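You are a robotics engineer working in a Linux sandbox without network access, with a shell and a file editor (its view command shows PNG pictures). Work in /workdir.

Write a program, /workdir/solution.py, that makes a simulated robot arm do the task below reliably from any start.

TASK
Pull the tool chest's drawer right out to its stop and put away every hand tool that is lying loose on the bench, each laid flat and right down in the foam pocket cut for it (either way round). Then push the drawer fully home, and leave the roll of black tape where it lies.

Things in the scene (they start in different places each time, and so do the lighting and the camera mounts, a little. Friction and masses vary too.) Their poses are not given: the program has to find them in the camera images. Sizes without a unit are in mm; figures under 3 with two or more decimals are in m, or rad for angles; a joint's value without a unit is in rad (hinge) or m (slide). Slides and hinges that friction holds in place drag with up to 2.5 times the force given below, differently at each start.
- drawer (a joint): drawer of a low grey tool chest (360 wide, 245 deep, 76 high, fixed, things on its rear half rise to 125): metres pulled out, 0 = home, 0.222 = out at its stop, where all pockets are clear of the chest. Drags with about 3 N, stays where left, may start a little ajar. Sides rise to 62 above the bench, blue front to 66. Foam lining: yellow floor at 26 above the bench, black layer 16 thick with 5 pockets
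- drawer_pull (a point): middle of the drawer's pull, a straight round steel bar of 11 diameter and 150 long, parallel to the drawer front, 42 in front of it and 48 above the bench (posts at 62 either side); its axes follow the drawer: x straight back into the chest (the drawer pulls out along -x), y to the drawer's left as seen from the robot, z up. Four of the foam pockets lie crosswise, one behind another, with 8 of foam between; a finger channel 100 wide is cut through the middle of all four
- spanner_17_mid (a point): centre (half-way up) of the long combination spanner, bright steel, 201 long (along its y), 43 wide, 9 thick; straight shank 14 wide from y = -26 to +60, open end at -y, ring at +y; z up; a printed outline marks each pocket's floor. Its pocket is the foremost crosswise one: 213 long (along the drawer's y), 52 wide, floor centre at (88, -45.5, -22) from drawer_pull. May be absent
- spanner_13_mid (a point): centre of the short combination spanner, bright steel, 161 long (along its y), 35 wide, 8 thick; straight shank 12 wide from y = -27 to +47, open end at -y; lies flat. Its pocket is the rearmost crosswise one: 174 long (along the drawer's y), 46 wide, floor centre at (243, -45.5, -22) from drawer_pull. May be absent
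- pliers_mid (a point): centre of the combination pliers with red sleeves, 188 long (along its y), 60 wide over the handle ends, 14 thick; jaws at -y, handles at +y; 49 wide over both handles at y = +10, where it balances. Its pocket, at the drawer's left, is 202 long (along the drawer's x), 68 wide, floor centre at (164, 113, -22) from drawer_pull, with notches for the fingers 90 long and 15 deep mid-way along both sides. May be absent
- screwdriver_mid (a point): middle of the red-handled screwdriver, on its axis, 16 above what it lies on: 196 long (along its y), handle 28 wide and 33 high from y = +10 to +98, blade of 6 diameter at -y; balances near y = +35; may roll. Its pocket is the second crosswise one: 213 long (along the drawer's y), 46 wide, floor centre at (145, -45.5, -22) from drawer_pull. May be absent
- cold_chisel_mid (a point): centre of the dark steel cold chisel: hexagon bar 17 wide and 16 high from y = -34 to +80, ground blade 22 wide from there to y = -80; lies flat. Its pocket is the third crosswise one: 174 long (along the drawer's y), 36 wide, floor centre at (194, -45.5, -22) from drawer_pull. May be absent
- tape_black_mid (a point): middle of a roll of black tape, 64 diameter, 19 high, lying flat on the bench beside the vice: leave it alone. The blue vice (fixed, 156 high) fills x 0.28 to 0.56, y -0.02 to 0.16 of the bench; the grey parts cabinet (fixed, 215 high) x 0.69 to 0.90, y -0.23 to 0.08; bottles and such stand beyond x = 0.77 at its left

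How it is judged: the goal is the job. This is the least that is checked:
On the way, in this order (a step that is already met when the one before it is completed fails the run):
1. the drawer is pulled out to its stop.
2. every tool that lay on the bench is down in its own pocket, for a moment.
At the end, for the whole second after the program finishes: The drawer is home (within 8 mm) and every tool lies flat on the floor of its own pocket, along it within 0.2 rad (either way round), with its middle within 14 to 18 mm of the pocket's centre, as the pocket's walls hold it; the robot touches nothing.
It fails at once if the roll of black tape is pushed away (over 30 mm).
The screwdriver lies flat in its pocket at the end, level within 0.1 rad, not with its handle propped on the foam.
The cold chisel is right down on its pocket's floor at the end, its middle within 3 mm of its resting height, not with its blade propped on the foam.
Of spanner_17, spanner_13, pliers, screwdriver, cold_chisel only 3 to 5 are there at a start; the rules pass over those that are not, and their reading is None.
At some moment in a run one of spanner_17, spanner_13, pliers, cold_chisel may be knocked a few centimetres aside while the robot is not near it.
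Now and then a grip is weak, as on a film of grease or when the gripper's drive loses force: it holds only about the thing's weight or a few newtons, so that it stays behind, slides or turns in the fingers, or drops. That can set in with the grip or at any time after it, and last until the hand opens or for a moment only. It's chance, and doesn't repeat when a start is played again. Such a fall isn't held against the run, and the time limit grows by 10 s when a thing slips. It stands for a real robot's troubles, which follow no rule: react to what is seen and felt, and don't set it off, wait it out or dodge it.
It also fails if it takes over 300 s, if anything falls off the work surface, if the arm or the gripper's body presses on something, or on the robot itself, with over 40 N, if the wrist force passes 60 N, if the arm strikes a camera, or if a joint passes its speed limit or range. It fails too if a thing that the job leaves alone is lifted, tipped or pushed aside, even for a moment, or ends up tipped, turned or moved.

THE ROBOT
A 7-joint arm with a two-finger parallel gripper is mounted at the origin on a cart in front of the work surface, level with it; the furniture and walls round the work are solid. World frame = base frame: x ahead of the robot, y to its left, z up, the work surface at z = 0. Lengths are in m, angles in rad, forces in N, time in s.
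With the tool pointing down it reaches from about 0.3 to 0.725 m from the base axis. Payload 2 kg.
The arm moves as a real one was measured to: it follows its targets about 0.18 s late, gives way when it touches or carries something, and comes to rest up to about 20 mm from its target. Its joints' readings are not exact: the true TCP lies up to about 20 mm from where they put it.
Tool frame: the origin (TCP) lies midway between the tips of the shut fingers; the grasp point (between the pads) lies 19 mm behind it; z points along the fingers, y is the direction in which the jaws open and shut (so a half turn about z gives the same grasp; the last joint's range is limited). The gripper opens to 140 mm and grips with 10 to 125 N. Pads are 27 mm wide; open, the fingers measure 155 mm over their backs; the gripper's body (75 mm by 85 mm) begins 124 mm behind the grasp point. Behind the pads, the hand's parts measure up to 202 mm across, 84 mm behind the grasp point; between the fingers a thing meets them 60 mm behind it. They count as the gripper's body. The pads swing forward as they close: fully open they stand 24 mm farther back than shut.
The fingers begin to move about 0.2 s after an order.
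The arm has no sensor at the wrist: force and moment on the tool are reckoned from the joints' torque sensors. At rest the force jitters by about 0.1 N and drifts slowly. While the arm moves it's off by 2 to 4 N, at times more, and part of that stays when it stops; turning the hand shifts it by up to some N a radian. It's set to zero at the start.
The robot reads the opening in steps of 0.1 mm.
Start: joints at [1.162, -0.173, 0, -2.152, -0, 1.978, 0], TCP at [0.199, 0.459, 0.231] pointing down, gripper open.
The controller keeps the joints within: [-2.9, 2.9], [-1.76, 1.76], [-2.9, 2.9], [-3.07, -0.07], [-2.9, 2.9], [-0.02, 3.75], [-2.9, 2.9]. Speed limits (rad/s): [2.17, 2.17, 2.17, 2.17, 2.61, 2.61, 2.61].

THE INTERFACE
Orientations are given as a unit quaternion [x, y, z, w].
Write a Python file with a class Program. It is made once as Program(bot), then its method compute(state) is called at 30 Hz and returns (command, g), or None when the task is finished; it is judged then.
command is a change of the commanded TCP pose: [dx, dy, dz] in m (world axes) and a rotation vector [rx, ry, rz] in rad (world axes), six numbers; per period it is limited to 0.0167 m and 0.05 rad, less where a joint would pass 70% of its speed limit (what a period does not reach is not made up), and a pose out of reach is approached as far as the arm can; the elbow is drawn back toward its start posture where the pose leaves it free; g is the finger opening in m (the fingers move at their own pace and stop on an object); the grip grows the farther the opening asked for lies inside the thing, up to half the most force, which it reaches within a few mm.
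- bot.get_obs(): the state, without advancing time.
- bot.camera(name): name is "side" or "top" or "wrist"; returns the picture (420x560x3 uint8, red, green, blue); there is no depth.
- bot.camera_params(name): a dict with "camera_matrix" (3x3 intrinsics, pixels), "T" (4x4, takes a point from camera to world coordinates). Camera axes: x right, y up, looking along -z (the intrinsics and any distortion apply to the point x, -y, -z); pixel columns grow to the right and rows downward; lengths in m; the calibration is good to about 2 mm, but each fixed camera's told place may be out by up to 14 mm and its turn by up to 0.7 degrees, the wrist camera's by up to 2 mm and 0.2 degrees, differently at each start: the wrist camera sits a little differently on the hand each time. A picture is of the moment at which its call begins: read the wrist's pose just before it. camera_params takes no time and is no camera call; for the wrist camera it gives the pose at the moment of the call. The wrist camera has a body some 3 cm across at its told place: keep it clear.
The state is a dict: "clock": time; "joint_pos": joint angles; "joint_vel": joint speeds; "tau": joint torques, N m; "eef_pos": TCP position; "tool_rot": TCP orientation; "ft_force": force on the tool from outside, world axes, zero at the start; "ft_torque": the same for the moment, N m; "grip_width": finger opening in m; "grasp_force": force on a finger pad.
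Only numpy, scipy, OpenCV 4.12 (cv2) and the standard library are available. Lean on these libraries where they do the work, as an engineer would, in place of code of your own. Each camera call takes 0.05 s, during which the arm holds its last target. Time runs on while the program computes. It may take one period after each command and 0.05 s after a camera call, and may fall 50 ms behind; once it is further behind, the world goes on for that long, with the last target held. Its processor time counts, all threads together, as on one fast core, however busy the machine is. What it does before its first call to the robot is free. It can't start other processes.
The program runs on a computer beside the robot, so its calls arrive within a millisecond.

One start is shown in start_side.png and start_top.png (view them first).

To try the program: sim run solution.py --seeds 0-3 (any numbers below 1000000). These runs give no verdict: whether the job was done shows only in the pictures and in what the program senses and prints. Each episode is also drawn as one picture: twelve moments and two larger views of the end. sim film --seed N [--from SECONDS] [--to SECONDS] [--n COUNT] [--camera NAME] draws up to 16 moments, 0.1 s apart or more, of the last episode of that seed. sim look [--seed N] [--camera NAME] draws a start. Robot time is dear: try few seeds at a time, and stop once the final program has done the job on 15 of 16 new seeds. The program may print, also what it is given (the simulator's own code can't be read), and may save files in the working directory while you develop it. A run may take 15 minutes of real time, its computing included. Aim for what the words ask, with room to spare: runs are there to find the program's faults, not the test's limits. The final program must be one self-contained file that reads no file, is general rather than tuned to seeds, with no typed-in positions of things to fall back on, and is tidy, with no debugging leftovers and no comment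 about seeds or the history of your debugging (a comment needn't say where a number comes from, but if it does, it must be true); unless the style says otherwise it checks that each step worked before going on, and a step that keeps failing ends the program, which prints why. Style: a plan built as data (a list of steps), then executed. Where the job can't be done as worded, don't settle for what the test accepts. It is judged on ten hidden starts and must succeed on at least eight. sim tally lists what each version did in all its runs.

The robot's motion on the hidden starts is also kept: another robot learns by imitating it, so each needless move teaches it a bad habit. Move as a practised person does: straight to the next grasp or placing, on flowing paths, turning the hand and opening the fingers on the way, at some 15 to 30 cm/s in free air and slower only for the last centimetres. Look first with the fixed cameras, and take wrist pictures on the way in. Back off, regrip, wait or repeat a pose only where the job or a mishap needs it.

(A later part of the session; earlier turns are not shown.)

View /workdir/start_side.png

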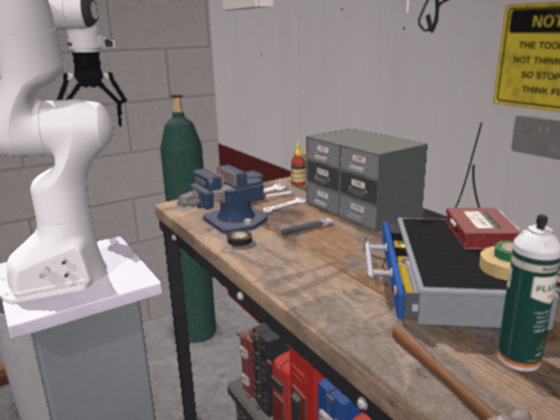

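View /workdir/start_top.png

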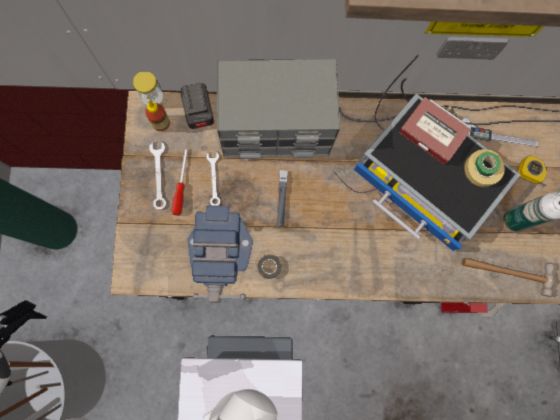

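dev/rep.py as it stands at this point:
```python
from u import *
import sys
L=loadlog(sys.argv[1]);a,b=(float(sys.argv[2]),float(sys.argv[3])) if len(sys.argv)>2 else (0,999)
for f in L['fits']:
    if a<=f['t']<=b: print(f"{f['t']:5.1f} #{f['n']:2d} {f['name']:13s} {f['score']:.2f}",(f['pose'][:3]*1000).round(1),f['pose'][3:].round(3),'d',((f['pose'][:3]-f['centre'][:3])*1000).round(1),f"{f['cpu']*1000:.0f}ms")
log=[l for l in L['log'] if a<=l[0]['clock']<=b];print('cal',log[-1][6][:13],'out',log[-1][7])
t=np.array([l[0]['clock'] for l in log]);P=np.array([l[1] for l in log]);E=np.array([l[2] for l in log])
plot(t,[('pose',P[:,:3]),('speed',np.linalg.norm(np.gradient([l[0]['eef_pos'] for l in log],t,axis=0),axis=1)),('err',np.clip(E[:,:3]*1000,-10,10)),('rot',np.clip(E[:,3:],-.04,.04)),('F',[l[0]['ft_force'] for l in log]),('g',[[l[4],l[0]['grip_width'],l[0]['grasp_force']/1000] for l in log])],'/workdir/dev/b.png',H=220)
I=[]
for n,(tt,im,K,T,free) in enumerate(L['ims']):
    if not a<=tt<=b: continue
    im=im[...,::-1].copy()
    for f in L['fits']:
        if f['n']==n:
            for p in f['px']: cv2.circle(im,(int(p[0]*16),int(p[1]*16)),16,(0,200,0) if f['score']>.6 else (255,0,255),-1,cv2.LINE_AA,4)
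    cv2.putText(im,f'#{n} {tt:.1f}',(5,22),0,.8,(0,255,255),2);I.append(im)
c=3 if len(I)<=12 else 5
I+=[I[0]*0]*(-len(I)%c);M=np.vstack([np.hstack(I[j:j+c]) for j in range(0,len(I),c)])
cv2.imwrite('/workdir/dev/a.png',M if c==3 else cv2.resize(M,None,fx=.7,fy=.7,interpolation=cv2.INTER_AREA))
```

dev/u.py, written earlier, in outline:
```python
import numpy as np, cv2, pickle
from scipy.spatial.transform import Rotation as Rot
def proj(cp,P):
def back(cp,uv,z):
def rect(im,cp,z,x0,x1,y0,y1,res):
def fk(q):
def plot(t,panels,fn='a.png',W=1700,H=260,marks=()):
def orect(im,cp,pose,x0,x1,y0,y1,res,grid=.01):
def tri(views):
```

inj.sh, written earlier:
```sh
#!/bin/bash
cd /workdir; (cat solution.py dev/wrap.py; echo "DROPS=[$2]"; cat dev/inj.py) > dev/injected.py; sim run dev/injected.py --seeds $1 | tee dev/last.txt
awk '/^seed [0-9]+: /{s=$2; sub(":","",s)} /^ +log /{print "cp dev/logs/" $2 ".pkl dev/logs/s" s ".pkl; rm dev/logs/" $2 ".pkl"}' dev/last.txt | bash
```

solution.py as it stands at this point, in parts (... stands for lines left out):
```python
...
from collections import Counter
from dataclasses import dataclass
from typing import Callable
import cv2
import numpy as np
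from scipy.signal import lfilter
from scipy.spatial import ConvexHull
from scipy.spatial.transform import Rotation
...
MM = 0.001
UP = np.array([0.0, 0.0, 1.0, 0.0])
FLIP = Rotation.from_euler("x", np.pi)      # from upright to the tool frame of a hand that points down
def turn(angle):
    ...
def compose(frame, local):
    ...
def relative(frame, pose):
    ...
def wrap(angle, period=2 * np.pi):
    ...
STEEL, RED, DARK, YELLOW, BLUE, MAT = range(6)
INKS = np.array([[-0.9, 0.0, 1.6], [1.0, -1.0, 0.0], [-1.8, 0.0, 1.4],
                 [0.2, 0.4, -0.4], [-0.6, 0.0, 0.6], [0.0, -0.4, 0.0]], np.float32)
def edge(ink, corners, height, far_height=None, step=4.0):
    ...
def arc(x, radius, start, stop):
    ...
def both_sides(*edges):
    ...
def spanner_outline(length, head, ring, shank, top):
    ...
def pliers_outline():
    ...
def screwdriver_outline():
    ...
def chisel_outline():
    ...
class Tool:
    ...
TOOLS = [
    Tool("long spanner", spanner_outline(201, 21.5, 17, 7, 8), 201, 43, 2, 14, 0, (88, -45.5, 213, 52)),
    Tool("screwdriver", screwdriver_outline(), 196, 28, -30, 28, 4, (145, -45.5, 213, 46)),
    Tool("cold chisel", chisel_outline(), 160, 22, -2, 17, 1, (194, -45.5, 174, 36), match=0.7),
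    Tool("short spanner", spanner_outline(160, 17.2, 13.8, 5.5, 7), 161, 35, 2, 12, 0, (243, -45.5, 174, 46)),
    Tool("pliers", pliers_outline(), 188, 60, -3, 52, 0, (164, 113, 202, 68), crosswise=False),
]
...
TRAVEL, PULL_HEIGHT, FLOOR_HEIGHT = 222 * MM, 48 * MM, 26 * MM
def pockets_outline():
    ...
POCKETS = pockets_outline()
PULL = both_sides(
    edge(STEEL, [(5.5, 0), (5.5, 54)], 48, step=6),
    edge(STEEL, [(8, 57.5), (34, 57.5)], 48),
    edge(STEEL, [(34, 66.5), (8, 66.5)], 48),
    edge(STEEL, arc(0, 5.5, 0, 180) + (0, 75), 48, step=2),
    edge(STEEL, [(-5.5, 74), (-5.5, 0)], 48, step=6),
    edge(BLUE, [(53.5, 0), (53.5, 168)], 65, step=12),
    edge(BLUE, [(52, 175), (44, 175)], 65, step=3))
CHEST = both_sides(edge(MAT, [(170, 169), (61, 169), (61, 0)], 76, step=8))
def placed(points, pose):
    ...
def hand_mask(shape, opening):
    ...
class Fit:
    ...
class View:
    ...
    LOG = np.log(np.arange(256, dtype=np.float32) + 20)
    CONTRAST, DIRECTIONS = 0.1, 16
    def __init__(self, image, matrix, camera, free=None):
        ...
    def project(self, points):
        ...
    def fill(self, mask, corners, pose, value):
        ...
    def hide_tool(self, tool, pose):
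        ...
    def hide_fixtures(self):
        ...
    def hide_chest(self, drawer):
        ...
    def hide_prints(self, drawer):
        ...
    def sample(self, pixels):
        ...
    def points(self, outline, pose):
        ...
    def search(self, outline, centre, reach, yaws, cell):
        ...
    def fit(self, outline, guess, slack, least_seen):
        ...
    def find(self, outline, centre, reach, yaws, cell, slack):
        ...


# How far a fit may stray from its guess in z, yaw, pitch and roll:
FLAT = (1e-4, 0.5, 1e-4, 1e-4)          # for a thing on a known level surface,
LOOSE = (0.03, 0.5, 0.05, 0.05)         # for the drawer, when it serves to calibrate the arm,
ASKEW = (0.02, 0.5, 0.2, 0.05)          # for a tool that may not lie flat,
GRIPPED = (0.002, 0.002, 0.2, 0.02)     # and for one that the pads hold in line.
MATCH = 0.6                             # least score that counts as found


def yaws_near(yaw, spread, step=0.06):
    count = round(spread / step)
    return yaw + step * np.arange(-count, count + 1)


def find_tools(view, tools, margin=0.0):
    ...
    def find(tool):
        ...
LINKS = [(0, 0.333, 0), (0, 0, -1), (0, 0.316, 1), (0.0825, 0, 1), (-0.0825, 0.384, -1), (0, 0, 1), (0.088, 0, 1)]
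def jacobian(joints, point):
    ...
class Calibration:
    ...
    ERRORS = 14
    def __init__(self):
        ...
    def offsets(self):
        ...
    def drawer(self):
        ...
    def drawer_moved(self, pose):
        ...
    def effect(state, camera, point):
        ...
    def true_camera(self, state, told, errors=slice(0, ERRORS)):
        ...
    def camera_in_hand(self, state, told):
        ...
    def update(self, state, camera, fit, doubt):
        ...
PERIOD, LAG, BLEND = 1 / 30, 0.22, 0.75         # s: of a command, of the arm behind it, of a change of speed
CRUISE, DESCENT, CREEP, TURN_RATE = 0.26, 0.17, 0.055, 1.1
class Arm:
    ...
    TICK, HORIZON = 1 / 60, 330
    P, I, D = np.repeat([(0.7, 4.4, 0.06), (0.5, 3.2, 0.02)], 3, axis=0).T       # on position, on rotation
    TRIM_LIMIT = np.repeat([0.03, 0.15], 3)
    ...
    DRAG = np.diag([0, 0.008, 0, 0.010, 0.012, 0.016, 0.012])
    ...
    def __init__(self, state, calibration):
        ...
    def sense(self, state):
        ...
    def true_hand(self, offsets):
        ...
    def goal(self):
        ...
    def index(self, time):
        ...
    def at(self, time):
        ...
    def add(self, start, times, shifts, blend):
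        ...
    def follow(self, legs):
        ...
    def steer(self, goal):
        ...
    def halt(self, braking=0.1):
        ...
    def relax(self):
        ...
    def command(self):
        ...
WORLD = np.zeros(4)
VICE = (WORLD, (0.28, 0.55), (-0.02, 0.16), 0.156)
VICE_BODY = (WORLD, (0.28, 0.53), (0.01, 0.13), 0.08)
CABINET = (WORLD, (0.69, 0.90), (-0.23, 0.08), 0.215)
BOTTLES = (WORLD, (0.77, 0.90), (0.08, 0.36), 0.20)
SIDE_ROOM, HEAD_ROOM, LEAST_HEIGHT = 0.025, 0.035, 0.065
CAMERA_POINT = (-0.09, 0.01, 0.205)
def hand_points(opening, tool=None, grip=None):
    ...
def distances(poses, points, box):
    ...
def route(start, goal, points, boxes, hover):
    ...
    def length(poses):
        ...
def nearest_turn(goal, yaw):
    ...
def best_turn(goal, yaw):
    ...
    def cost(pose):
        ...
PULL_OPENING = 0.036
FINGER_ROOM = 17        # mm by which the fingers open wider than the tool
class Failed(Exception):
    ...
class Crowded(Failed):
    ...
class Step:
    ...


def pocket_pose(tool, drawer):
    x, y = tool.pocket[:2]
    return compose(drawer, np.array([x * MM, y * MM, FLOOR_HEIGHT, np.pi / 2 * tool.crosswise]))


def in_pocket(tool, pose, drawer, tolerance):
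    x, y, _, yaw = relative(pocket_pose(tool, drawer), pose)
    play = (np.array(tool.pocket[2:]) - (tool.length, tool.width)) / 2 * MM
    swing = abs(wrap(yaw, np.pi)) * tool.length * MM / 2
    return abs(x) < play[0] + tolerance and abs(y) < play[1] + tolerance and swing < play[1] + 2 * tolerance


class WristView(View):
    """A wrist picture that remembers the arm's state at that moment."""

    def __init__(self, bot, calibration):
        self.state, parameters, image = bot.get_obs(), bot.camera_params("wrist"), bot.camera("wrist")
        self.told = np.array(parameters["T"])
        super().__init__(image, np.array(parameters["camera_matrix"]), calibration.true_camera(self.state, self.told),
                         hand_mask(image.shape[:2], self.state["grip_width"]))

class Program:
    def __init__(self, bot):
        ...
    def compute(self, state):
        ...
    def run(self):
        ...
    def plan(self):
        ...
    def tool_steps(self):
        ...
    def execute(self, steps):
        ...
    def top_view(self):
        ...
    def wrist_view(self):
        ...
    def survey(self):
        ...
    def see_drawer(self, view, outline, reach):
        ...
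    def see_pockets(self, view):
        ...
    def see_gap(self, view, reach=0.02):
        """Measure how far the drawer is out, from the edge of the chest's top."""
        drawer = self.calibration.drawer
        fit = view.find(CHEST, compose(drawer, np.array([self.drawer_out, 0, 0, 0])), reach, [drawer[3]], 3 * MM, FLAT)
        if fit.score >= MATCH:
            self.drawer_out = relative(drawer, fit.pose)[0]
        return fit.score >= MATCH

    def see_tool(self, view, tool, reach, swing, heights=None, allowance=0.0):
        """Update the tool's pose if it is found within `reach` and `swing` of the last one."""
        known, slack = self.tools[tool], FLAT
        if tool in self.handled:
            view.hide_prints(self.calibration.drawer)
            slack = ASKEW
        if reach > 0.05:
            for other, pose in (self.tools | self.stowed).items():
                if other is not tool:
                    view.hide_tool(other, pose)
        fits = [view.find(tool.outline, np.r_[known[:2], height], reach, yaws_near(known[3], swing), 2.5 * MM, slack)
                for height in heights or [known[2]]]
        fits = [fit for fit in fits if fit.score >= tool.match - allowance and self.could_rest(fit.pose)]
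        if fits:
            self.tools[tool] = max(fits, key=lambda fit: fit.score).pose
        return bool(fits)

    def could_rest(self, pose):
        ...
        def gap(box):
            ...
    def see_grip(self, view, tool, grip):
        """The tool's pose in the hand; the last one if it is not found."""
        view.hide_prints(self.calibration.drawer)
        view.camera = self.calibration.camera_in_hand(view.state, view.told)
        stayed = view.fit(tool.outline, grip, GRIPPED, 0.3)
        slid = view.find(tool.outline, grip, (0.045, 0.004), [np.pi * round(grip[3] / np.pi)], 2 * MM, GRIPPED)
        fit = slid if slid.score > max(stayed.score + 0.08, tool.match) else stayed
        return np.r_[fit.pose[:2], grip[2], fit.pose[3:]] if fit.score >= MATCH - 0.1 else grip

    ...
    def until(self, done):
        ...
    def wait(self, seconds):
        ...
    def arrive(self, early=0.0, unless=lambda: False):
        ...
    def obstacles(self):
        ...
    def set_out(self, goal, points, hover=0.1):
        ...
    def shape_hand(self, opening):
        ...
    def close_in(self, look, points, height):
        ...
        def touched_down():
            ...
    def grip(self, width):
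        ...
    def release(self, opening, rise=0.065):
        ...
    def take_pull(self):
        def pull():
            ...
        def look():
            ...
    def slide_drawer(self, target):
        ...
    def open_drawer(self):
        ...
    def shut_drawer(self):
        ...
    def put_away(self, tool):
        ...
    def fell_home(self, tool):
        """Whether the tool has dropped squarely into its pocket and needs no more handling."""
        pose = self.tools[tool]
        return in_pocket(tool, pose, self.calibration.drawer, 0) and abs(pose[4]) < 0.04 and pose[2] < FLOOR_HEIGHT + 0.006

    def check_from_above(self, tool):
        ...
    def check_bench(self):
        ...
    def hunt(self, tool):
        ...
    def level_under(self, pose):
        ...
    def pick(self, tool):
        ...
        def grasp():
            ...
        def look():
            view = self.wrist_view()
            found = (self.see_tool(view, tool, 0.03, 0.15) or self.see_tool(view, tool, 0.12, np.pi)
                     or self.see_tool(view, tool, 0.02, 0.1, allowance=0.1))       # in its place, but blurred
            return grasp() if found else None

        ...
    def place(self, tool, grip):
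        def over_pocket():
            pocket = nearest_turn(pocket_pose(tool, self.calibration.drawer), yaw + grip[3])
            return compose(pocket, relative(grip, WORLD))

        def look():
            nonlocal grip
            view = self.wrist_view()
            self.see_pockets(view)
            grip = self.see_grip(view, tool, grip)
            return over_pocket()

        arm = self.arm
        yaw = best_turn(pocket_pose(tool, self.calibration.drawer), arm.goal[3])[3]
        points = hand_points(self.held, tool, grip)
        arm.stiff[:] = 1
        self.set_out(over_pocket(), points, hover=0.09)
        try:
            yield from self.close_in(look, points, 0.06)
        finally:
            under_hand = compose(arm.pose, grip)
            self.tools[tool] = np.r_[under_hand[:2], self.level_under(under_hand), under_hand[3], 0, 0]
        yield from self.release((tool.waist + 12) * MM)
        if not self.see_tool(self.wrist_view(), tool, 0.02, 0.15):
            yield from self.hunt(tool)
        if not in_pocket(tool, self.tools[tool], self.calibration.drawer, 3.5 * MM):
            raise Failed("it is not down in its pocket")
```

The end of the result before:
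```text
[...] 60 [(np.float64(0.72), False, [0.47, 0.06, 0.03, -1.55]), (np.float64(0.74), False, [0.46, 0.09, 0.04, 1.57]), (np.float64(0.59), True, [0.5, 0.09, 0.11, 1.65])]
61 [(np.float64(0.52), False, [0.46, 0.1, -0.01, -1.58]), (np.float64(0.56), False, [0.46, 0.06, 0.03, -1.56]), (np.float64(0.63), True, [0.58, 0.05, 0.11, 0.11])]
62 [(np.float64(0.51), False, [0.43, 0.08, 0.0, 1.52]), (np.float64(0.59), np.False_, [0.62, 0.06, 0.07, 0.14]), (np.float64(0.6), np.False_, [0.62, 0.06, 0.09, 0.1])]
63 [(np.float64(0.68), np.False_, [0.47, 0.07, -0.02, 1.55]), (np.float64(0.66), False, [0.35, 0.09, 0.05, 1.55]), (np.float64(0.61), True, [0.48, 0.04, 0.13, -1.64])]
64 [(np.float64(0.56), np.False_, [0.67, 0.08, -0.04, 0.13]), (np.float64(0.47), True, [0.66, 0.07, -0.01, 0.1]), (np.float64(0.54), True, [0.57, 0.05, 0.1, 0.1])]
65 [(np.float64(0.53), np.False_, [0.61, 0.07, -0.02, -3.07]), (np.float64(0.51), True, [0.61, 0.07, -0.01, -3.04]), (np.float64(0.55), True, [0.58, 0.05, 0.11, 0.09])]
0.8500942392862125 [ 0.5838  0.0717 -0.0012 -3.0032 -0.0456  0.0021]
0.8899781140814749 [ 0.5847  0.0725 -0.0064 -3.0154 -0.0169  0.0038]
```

```bash
cd /workdir && cat > /tmp/p.py <<'EOF'
s=open('/workdir/solution.py').read()
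def rep(a,b):
    global s
    assert s.count(a)==1,(s.count(a),a)
    s=s.replace(a,b)
rep('heights=None, allowance=0.0):','heights=None, least=None):')
rep('fit.score >= tool.match - allowance and','fit.score >= (least or tool.match) and')
rep('0.02, 0.1, allowance=0.1))       # in its place, but blurred','0.02, 0.1, least=FAINT))')
rep('''MATCH = 0.6                             # least score that counts as found
''','''MATCH, FAINT = 0.6, 0.5                 # least score that counts as found; and where the thing is expected
''')
rep('if fit.score >= MATCH - 0.1 else grip','if fit.score >= FAINT else grip')
rep('''        return in_pocket(tool, pose, self.calibration.drawer, 0) and abs(pose[4]) < 0.04 and pose[2] < FLOOR_HEIGHT + 0.006
''','''        flat = abs(pose[4]) < 0.04 and pose[2] < FLOOR_HEIGHT + 0.006
        return flat and in_pocket(tool, pose, self.calibration.drawer, 0)
''')
open('/workdir/solution.py','w').write(s)
EOF
python3 /tmp/p.py; python3 -m pyflakes solution.py 2>&1 | head; head -20 dev/last.txt; dev/inj.sh 11 "-1.008,None,None,None,0.17"
```

```text
seed 11: ran (92.53 s, 1.62 s of it while the program computed)
  peaks (forces smoothed over 0.04 s; joint_speed as a share of its limit): {'wrist_N': 43.84, 'joint_speed': 0.55}
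  printed:
    inject 13.6 [ 0.569 -0.26   0.114 -0.55 ]
    14.2 s, put away the pliers: it slipped out of the fingers
    18.1 s, put away the pliers: it is not down in its pocket
    inject 28.0 [ 0.609  0.098  0.237 -0.134]
    28.5 s, put away the screwdriver: it slipped out of the fingers
    inject 42.4 [0.629 0.175 0.104 0.033]
    42.9 s, put away the short spanner: it slipped out of the fingers
    inject 59.2 [ 0.504 -0.052  0.19   0.349]
    59.7 s, put away the long spanner: it slipped out of the fingers
    inject 72.1 [0.436 0.153 0.193 0.053]
    72.6 s, put away the cold chisel: it slipped out of the fingers
    77.6 s, put away the cold chisel: the hand ran into something
    80.0 s, put away the cold chisel: the hand ran into something
    82.4 s, put away the cold chisel: the hand ran into something
    87.1 s, put away the cold chisel: the hand ran into something
    91.0 s, put away the cold chisel: the hand ran into something
    stopped: could not put away the cold chisel: the hand ran into something
seed 11: ran (31.49 s, 0.33 s of it while the program computed)
  peaks (forces smoothed over 0.04 s; joint_speed as a share of its limit): {'wrist_N': 18.12, 'joint_speed': 0.55}
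  printed:
    inject 13.8 [ 0.584 -0.304  0.092 -0.689]
    14.4 s, put away the pliers: it slipped out of the fingers
    17.8 s, put away the pliers: the fingers missed it
    21.0 s, put away the pliers: the fingers missed it
    24.2 s, put away the pliers: the fingers missed it
    27.4 s, put away the pliers: the fingers missed it
    30.1 s, put away the pliers: the fingers missed it
    stopped: could not put away the pliers: the fingers missed it
    log 266138
seed 11 drawn, picture: /workdir/pics/film_19_11.png
1 run
```

```bash
cd /workdir/dev && python3 rep.py 11 12 25
```

View /workdir/dev/a.png

View /workdir/dev/b.png

```text
 13.6 # 8 pockets       0.61 [ 390.1 -299.7   -2.7] [-0.694 -0.038 -0.023] d [ 1.7 -6.3 -2.7] 18ms
 13.6 # 8 pliers        0.92 [ 2.8  0.4 -4.2] [ 0.003  0.027 -0.008] d [ 1.5  0.4 -2.9] 8ms
 13.9 # 9 pockets       0.77 [ 391.8 -292.3   -4.6] [-0.712 -0.015  0.002] d [ 1.7 -0.4 -4.6] 21ms
 13.9 # 9 pliers        0.87 [ 2.6  0.1 -4.1] [ 0.002  0.029 -0.005] d [-0.3 -0.3 -2.7] 8ms
 14.8 #10 pliers        0.65 [ 584.8 -320.6   23.3] [-0.817 -0.01  -0.012] d [-6.5 -7.9 -2.7] 20ms
 14.8 #11 pliers        0.85 [ 583.6 -322.5   23.7] [-0.861 -0.017  0.014] d [-1.2 -2.   0.4] 20ms
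 15.2 #12 pliers        0.91 [ 583.5 -322.7   24.4] [-0.859 -0.003  0.035] d [-0.2 -0.2  0.7] 16ms
 18.2 #13 pliers        0.85 [ 584.3 -323.6   25. ] [-0.861 -0.035  0.011] d [ 0.8 -0.9  0.6] 16ms
 18.2 #14 pliers        0.87 [ 584.3 -323.5   25.1] [-0.86  -0.038  0.007] d [-0.   0.1  0. ] 16ms
 18.5 #15 pliers        0.90 [ 584.1 -323.3   23.7] [-0.861 -0.023 -0.002] d [-0.2  0.2 -1.3] 12ms
 21.4 #16 pliers        0.90 [ 585.2 -324.2   24.6] [-0.862 -0.024  0.   ] d [ 1.1 -0.9  0.9] 16ms
 21.4 #17 pliers        0.90 [ 585.  -324.1   24.6] [-0.861 -0.023 -0.003] d [-0.2  0.1  0. ] 16ms
 21.7 #18 pliers        0.90 [ 584.7 -324.3   23.9] [-0.862 -0.017 -0.003] d [-0.4 -0.2 -0.7] 16ms
 24.6 #19 pliers        0.84 [ 585.  -323.8   25.3] [-0.861 -0.037  0.011] d [0.4 0.5 1.4] 18ms
 24.6 #20 pliers        0.84 [ 585.  -323.6   25.8] [-0.862 -0.045  0.011] d [-0.1  0.1  0.5] 20ms
cal [ 0.0003  0.005   0.0014 -0.0064  0.0125 -0.01    0.0045  0.001   0.0004 -0.0002 -0.0003  0.0004  0.0002] out 0.222
```

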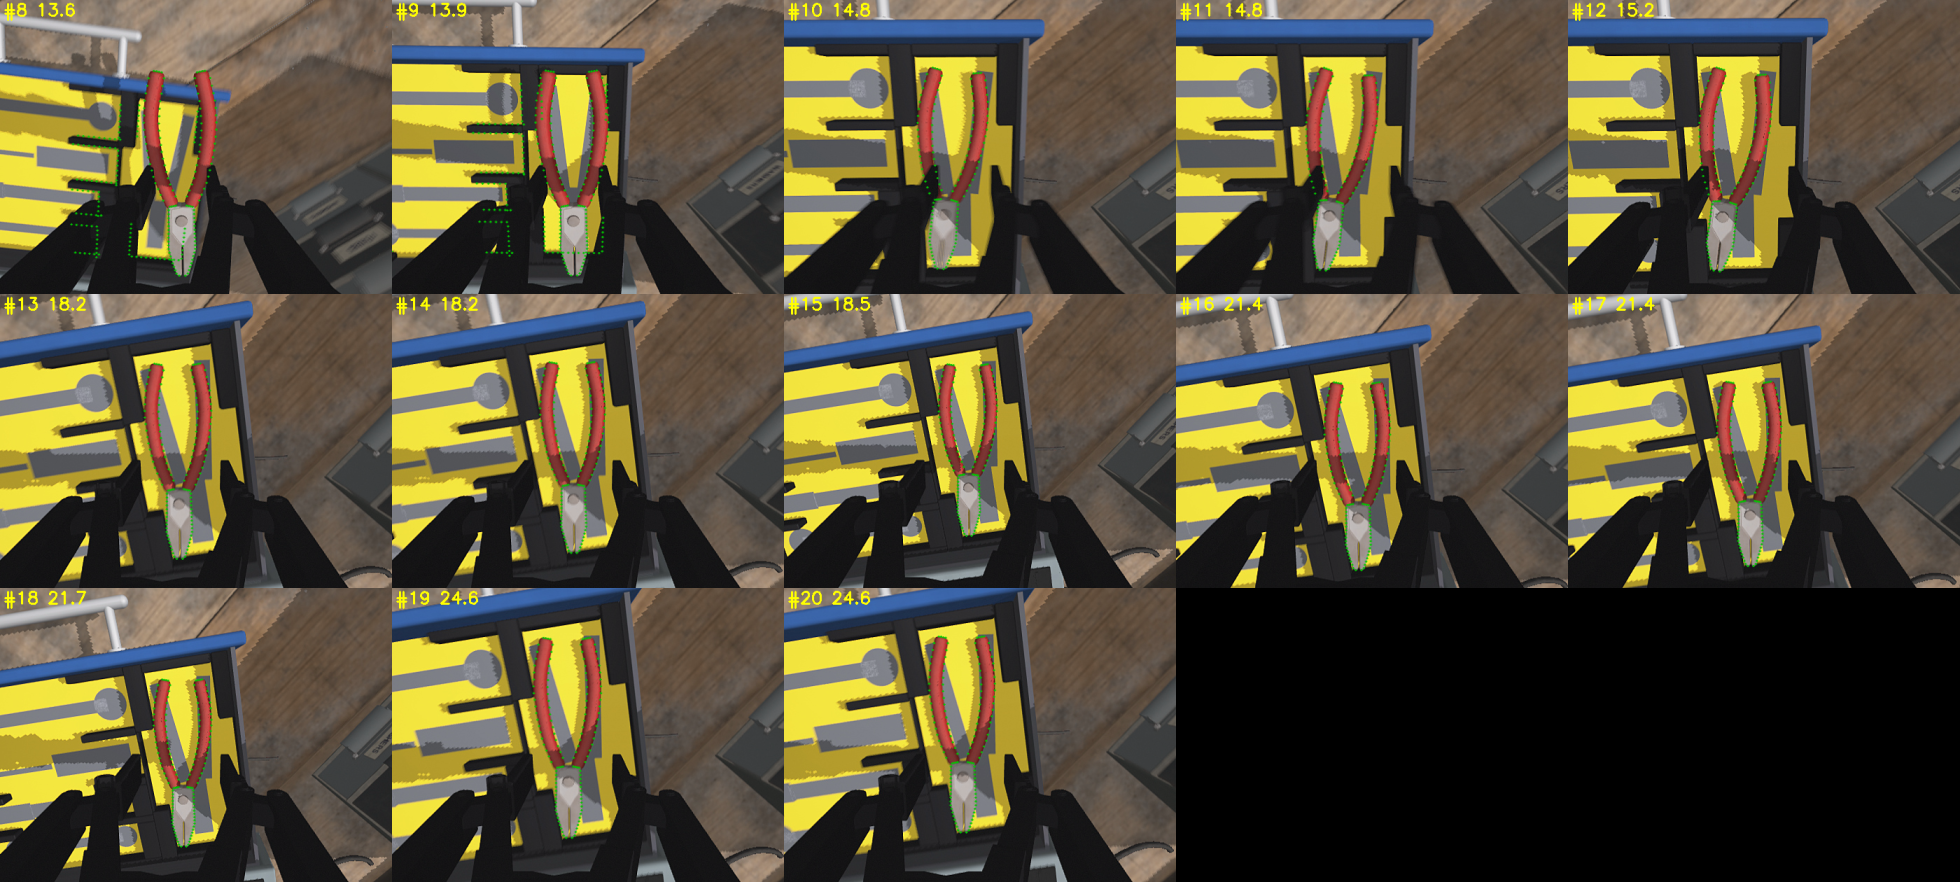

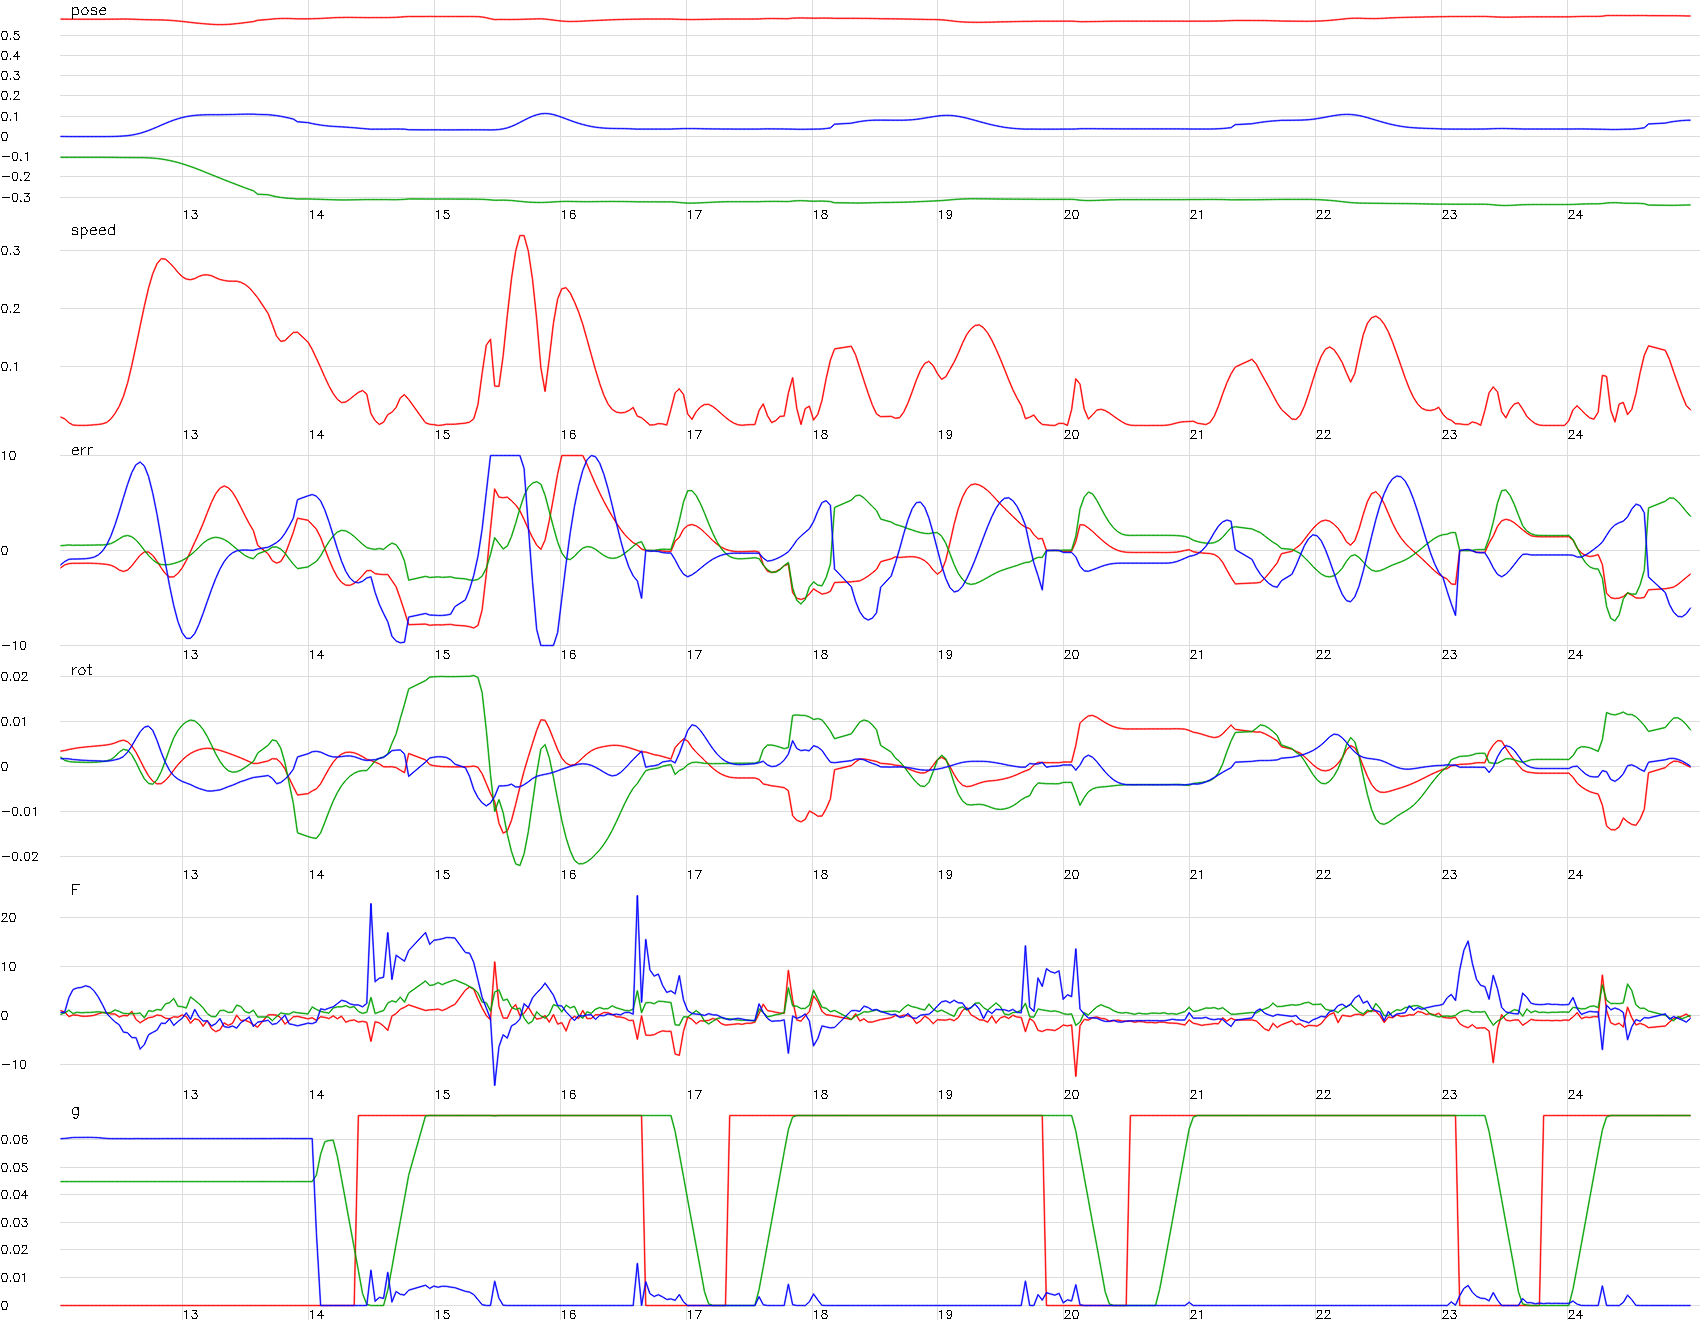

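```bash
cd /workdir && cat > /tmp/p.py <<'EOF'
s=open('/workdir/solution.py').read()
def rep(a,b):
    global s
    assert s.count(a)==1,(s.count(a),a)
    s=s.replace(a,b)
i=s.index('def in_pocket(');j=s.index('class WristView')
s=s[:i]+'''def in_pocket(tool, pose, drawer, tolerance):
    """Whether the tool lies along its pocket with no part of it over the foam."""
    local = relative(pocket_pose(tool, drawer), pose)
    x, y, _ = np.abs(placed(tool.outline[:, :3], np.r_[local, 0, 0])).T
    length, width = np.array(tool.pocket[2:]) * MM
    walled = x > 0.05       # the middle is cut away for the fingers
    overlap = max(x.max() - length / 2, y[walled].max() - width / 2)
    return overlap < tolerance and abs(wrap(local[3], np.pi)) < 0.18 and abs(local[1]) < 0.0135


'''+s[j:]
rep('self.calibration.drawer, 0)','self.calibration.drawer, 1.5 * MM)')
rep('self.calibration.drawer, 3.5 * MM)','self.calibration.drawer, 3 * MM)')
open('/workdir/solution.py','w').write(s)
EOF
python3 /tmp/p.py
cat > dev/t6.py <<'EOF'
import sys,glob;sys.path.insert(0,'/workdir')
from u import *
import solution as S
for fn in sorted(glob.glob('logs/s*.pkl')):
    try:L=loadlog(fn[6:-4])
    except Exception as e: continue
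    t=np.array([l[0]['clock'] for l in L['log']])
    for f in L['fits']:
        T=[x for x in S.TOOLS if x.name==f['name']]
        if not T or f['score']<.6 or f['pose'][1]>-.2: continue
        e=L['log'][min(len(t)-1,np.searchsorted(t,f['t']))][6];d=np.array([e[-3],e[-2],0,e[-1],0,0]);T=T[0]
        loc=S.relative(S.pocket_pose(T,d),f['pose'])
        if np.abs(loc[:2]).max()>.03: continue
        tol=next((k*.5 for k in range(-20,30) if S.in_pocket(T,f['pose'],d,k*.0005)),None)
        print(fn,round(f['t'],1),T.name,round(f['score'],2),(loc[:3]*1000).round(1),round(S.wrap(loc[3],np.pi),3),'pitch',f['pose'][4].round(3),'overlap',tol)
EOF
cd dev; python3 t6.py
```

```text
logs/s0.pkl 15.2 pliers 0.65 [0.5 1.4 2.1] -0.012 pitch 0.063 overlap -1.5
logs/s0.pkl 23.8 long spanner 0.85 [ 0.9  1.9 -2. ] 0.011 pitch 0.042 overlap -1.5
logs/s0.pkl 33.7 cold chisel 0.84 [0.9 0.2 5.5] 0.006 pitch 0.077 overlap -6.0
logs/s0.pkl 44.1 short spanner 0.86 [ 0.7  0.2 -2.7] 0.012 pitch 0.013 overlap -4.5
logs/s1.pkl 15.7 short spanner 0.8 [-0.3 -3.3 -2.7] -0.029 pitch -0.001 overlap -0.5
logs/s1.pkl 25.1 screwdriver 0.97 [ 1.3 -1.  -2.1] -0.012 pitch -0.0 overlap -8.0
logs/s1.pkl 34.4 pliers 0.74 [-0.3  2.2  0.8] 0.0 pitch 0.054 overlap -1.5
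logs/s1.pkl 43.9 long spanner 0.71 [ 1.7 -1.9  0.6] -0.026 pitch -0.009 overlap -0.5
logs/s11.pkl 14.8 pliers 0.65 [ 2.9 -8.9 -2.7] -0.109 pitch -0.01 overlap -0.5
logs/s11.pkl 14.8 pliers 0.85 [  3.2 -11.2  -2.3] -0.152 pitch -0.017 overlap -0.5
logs/s11.pkl 15.2 pliers 0.91 [  3.2 -11.4  -1.6] -0.15 pitch -0.003 overlap -0.5
logs/s11.pkl 18.2 pliers 0.85 [  4.4 -11.6  -1. ] -0.152 pitch -0.035 overlap 0.0
logs/s11.pkl 18.2 pliers 0.87 [  4.4 -11.5  -0.9] -0.152 pitch -0.038 overlap 0.0
logs/s11.pkl 18.5 pliers 0.9 [  4.1 -11.5  -2.3] -0.153 pitch -0.023 overlap 0.0
logs/s11.pkl 21.4 pliers 0.9 [  5.5 -11.4  -1.4] -0.153 pitch -0.024 overlap 0.0
logs/s11.pkl 21.4 pliers 0.9 [  5.3 -11.5  -1.4] -0.153 pitch -0.023 overlap 0.0
logs/s11.pkl 21.7 pliers 0.9 [  5.2 -11.8  -2.1] -0.154 pitch -0.017 overlap 0.0
logs/s11.pkl 24.6 pliers 0.84 [  5.1 -11.2  -0.7] -0.153 pitch -0.037 overlap -0.5
logs/s11.pkl 24.6 pliers 0.84 [  5.  -11.2  -0.2] -0.153 pitch -0.045 overlap -0.5
logs/s11.pkl 25.0 pliers 0.89 [  4.9 -11.2  -1.8] -0.153 pitch -0.029 overlap -0.5
logs/s11.pkl 27.8 pliers 0.9 [  5.6 -11.2  -1.3] -0.153 pitch -0.023 overlap -0.5
logs/s11.pkl 27.8 pliers 0.91 [  5.6 -11.3  -1.2] -0.153 pitch -0.025 overlap -0.5
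logs/s11.pkl 28.2 pliers 0.91 [  5.5 -11.5  -2.2] -0.154 pitch -0.022 overlap 0.0
logs/s2.pkl 15.7 short spanner 0.83 [ 1.2  2.  -3.9] 0.039 pitch 0.004 overlap -1.0
logs/s2.pkl 25.2 pliers 0.7 [-0.4  2.   1.7] 0.002 pitch 0.011 overlap -2.0
logs/s2.pkl 34.8 screwdriver 0.99 [ 1.4 -1.1 -2.3] -0.009 pitch 0.002 overlap -8.0
logs/s2.pkl 44.7 long spanner 0.74 [-0.6 -3.2 -2.8] -0.022 pitch 0.024 overlap 0.5
logs/s3.pkl 15.9 screwdriver 0.97 [ 0.3 -0.1 -1.2] 0.0 pitch -0.005 overlap -8.5
logs/s3.pkl 24.9 pliers 0.63 [0.3 2.  2. ] 0.003 pitch 0.048 overlap -2.0
logs/s3.pkl 34.6 short spanner 0.8 [ 0.7 -3.7 -3.7] -0.021 pitch -0.02 overlap -0.5
logs/s3.pkl 45.9 cold chisel 0.9 [ 0.4 -0.2  4.2] 0.01 pitch 0.113 overlap -6.5
logs/s4.pkl 16.5 long spanner 0.72 [ 0.3 -2.4 -3.1] -0.023 pitch 0.032 overlap 0.0
logs/s4.pkl 25.8 cold chisel 0.93 [7.5 0.1 0.1] 0.008 pitch -0.01 overlap 1.0
logs/s4.pkl 35.6 pliers 0.88 [-0.8  1.7 -1.4] -0.001 pitch 0.003 overlap -2.0
logs/s5.pkl 18.3 short spanner 0.75 [ 1.7 -2.8 -2.5] -0.025 pitch -0.023 overlap -1.0
logs/s5.pkl 28.2 long spanner 0.74 [ 1.1  1.8 -3. ] 0.013 pitch 0.03 overlap -1.5
logs/s5.pkl 37.9 pliers 0.84 [ 1.   2.1 -1.1] -0.012 pitch -0.009 overlap -1.0
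logs/s6.pkl 15.7 short spanner 0.77 [-0.1 -2.9 -3.1] -0.025 pitch -0.004 overlap -1.0
logs/s6.pkl 26.3 screwdriver 0.97 [ 1.1 -1.2 -1.5] -0.011 pitch -0.007 overlap -8.0
logs/s6.pkl 40.0 cold chisel 0.98 [ 1.9  0.  -1.1] 0.003 pitch -0.016 overlap -5.0
logs/s6.pkl 50.1 pliers 0.91 [-0.3  2.1 -1.9] -0.001 pitch -0.004 overlap -1.5
logs/s7.pkl 15.2 pliers 0.87 [ 0.3  0.7 -1.2] -0.007 pitch -0.01 overlap -2.5
logs/s7.pkl 24.0 short spanner 0.77 [ 1.6 -2.3 -2.8] -0.028 pitch -0.004 overlap -1.5
logs/s7.pkl 34.4 screwdriver 0.96 [ 1.5 -0.8 -1.6] 0.002 pitch -0.012 overlap -7.5
logs/s9.pkl 15.0 short spanner 0.74 [ 2.6 -4.  -2.4] -0.016 pitch -0.014 overlap -0.5
logs/s9.pkl 24.0 long spanner 0.72 [-0.6 -3.9 -2.8] 0.015 pitch 0.032 overlap -1.5
logs/s9.pkl 33.4 cold chisel 0.9 [ 0.9 -5.   2. ] 0.006 pitch 0.013 overlap -2.5
logs/s9.pkl 43.2 screwdriver 0.98 [-1.9 -7.  -2.3] 0.007 pitch 0.017 overlap -1.0
logs/s9.pkl 52.8 pliers 0.79 [4.1 2.4 1.2] -0.002 pitch 0.048 overlap -1.5
```

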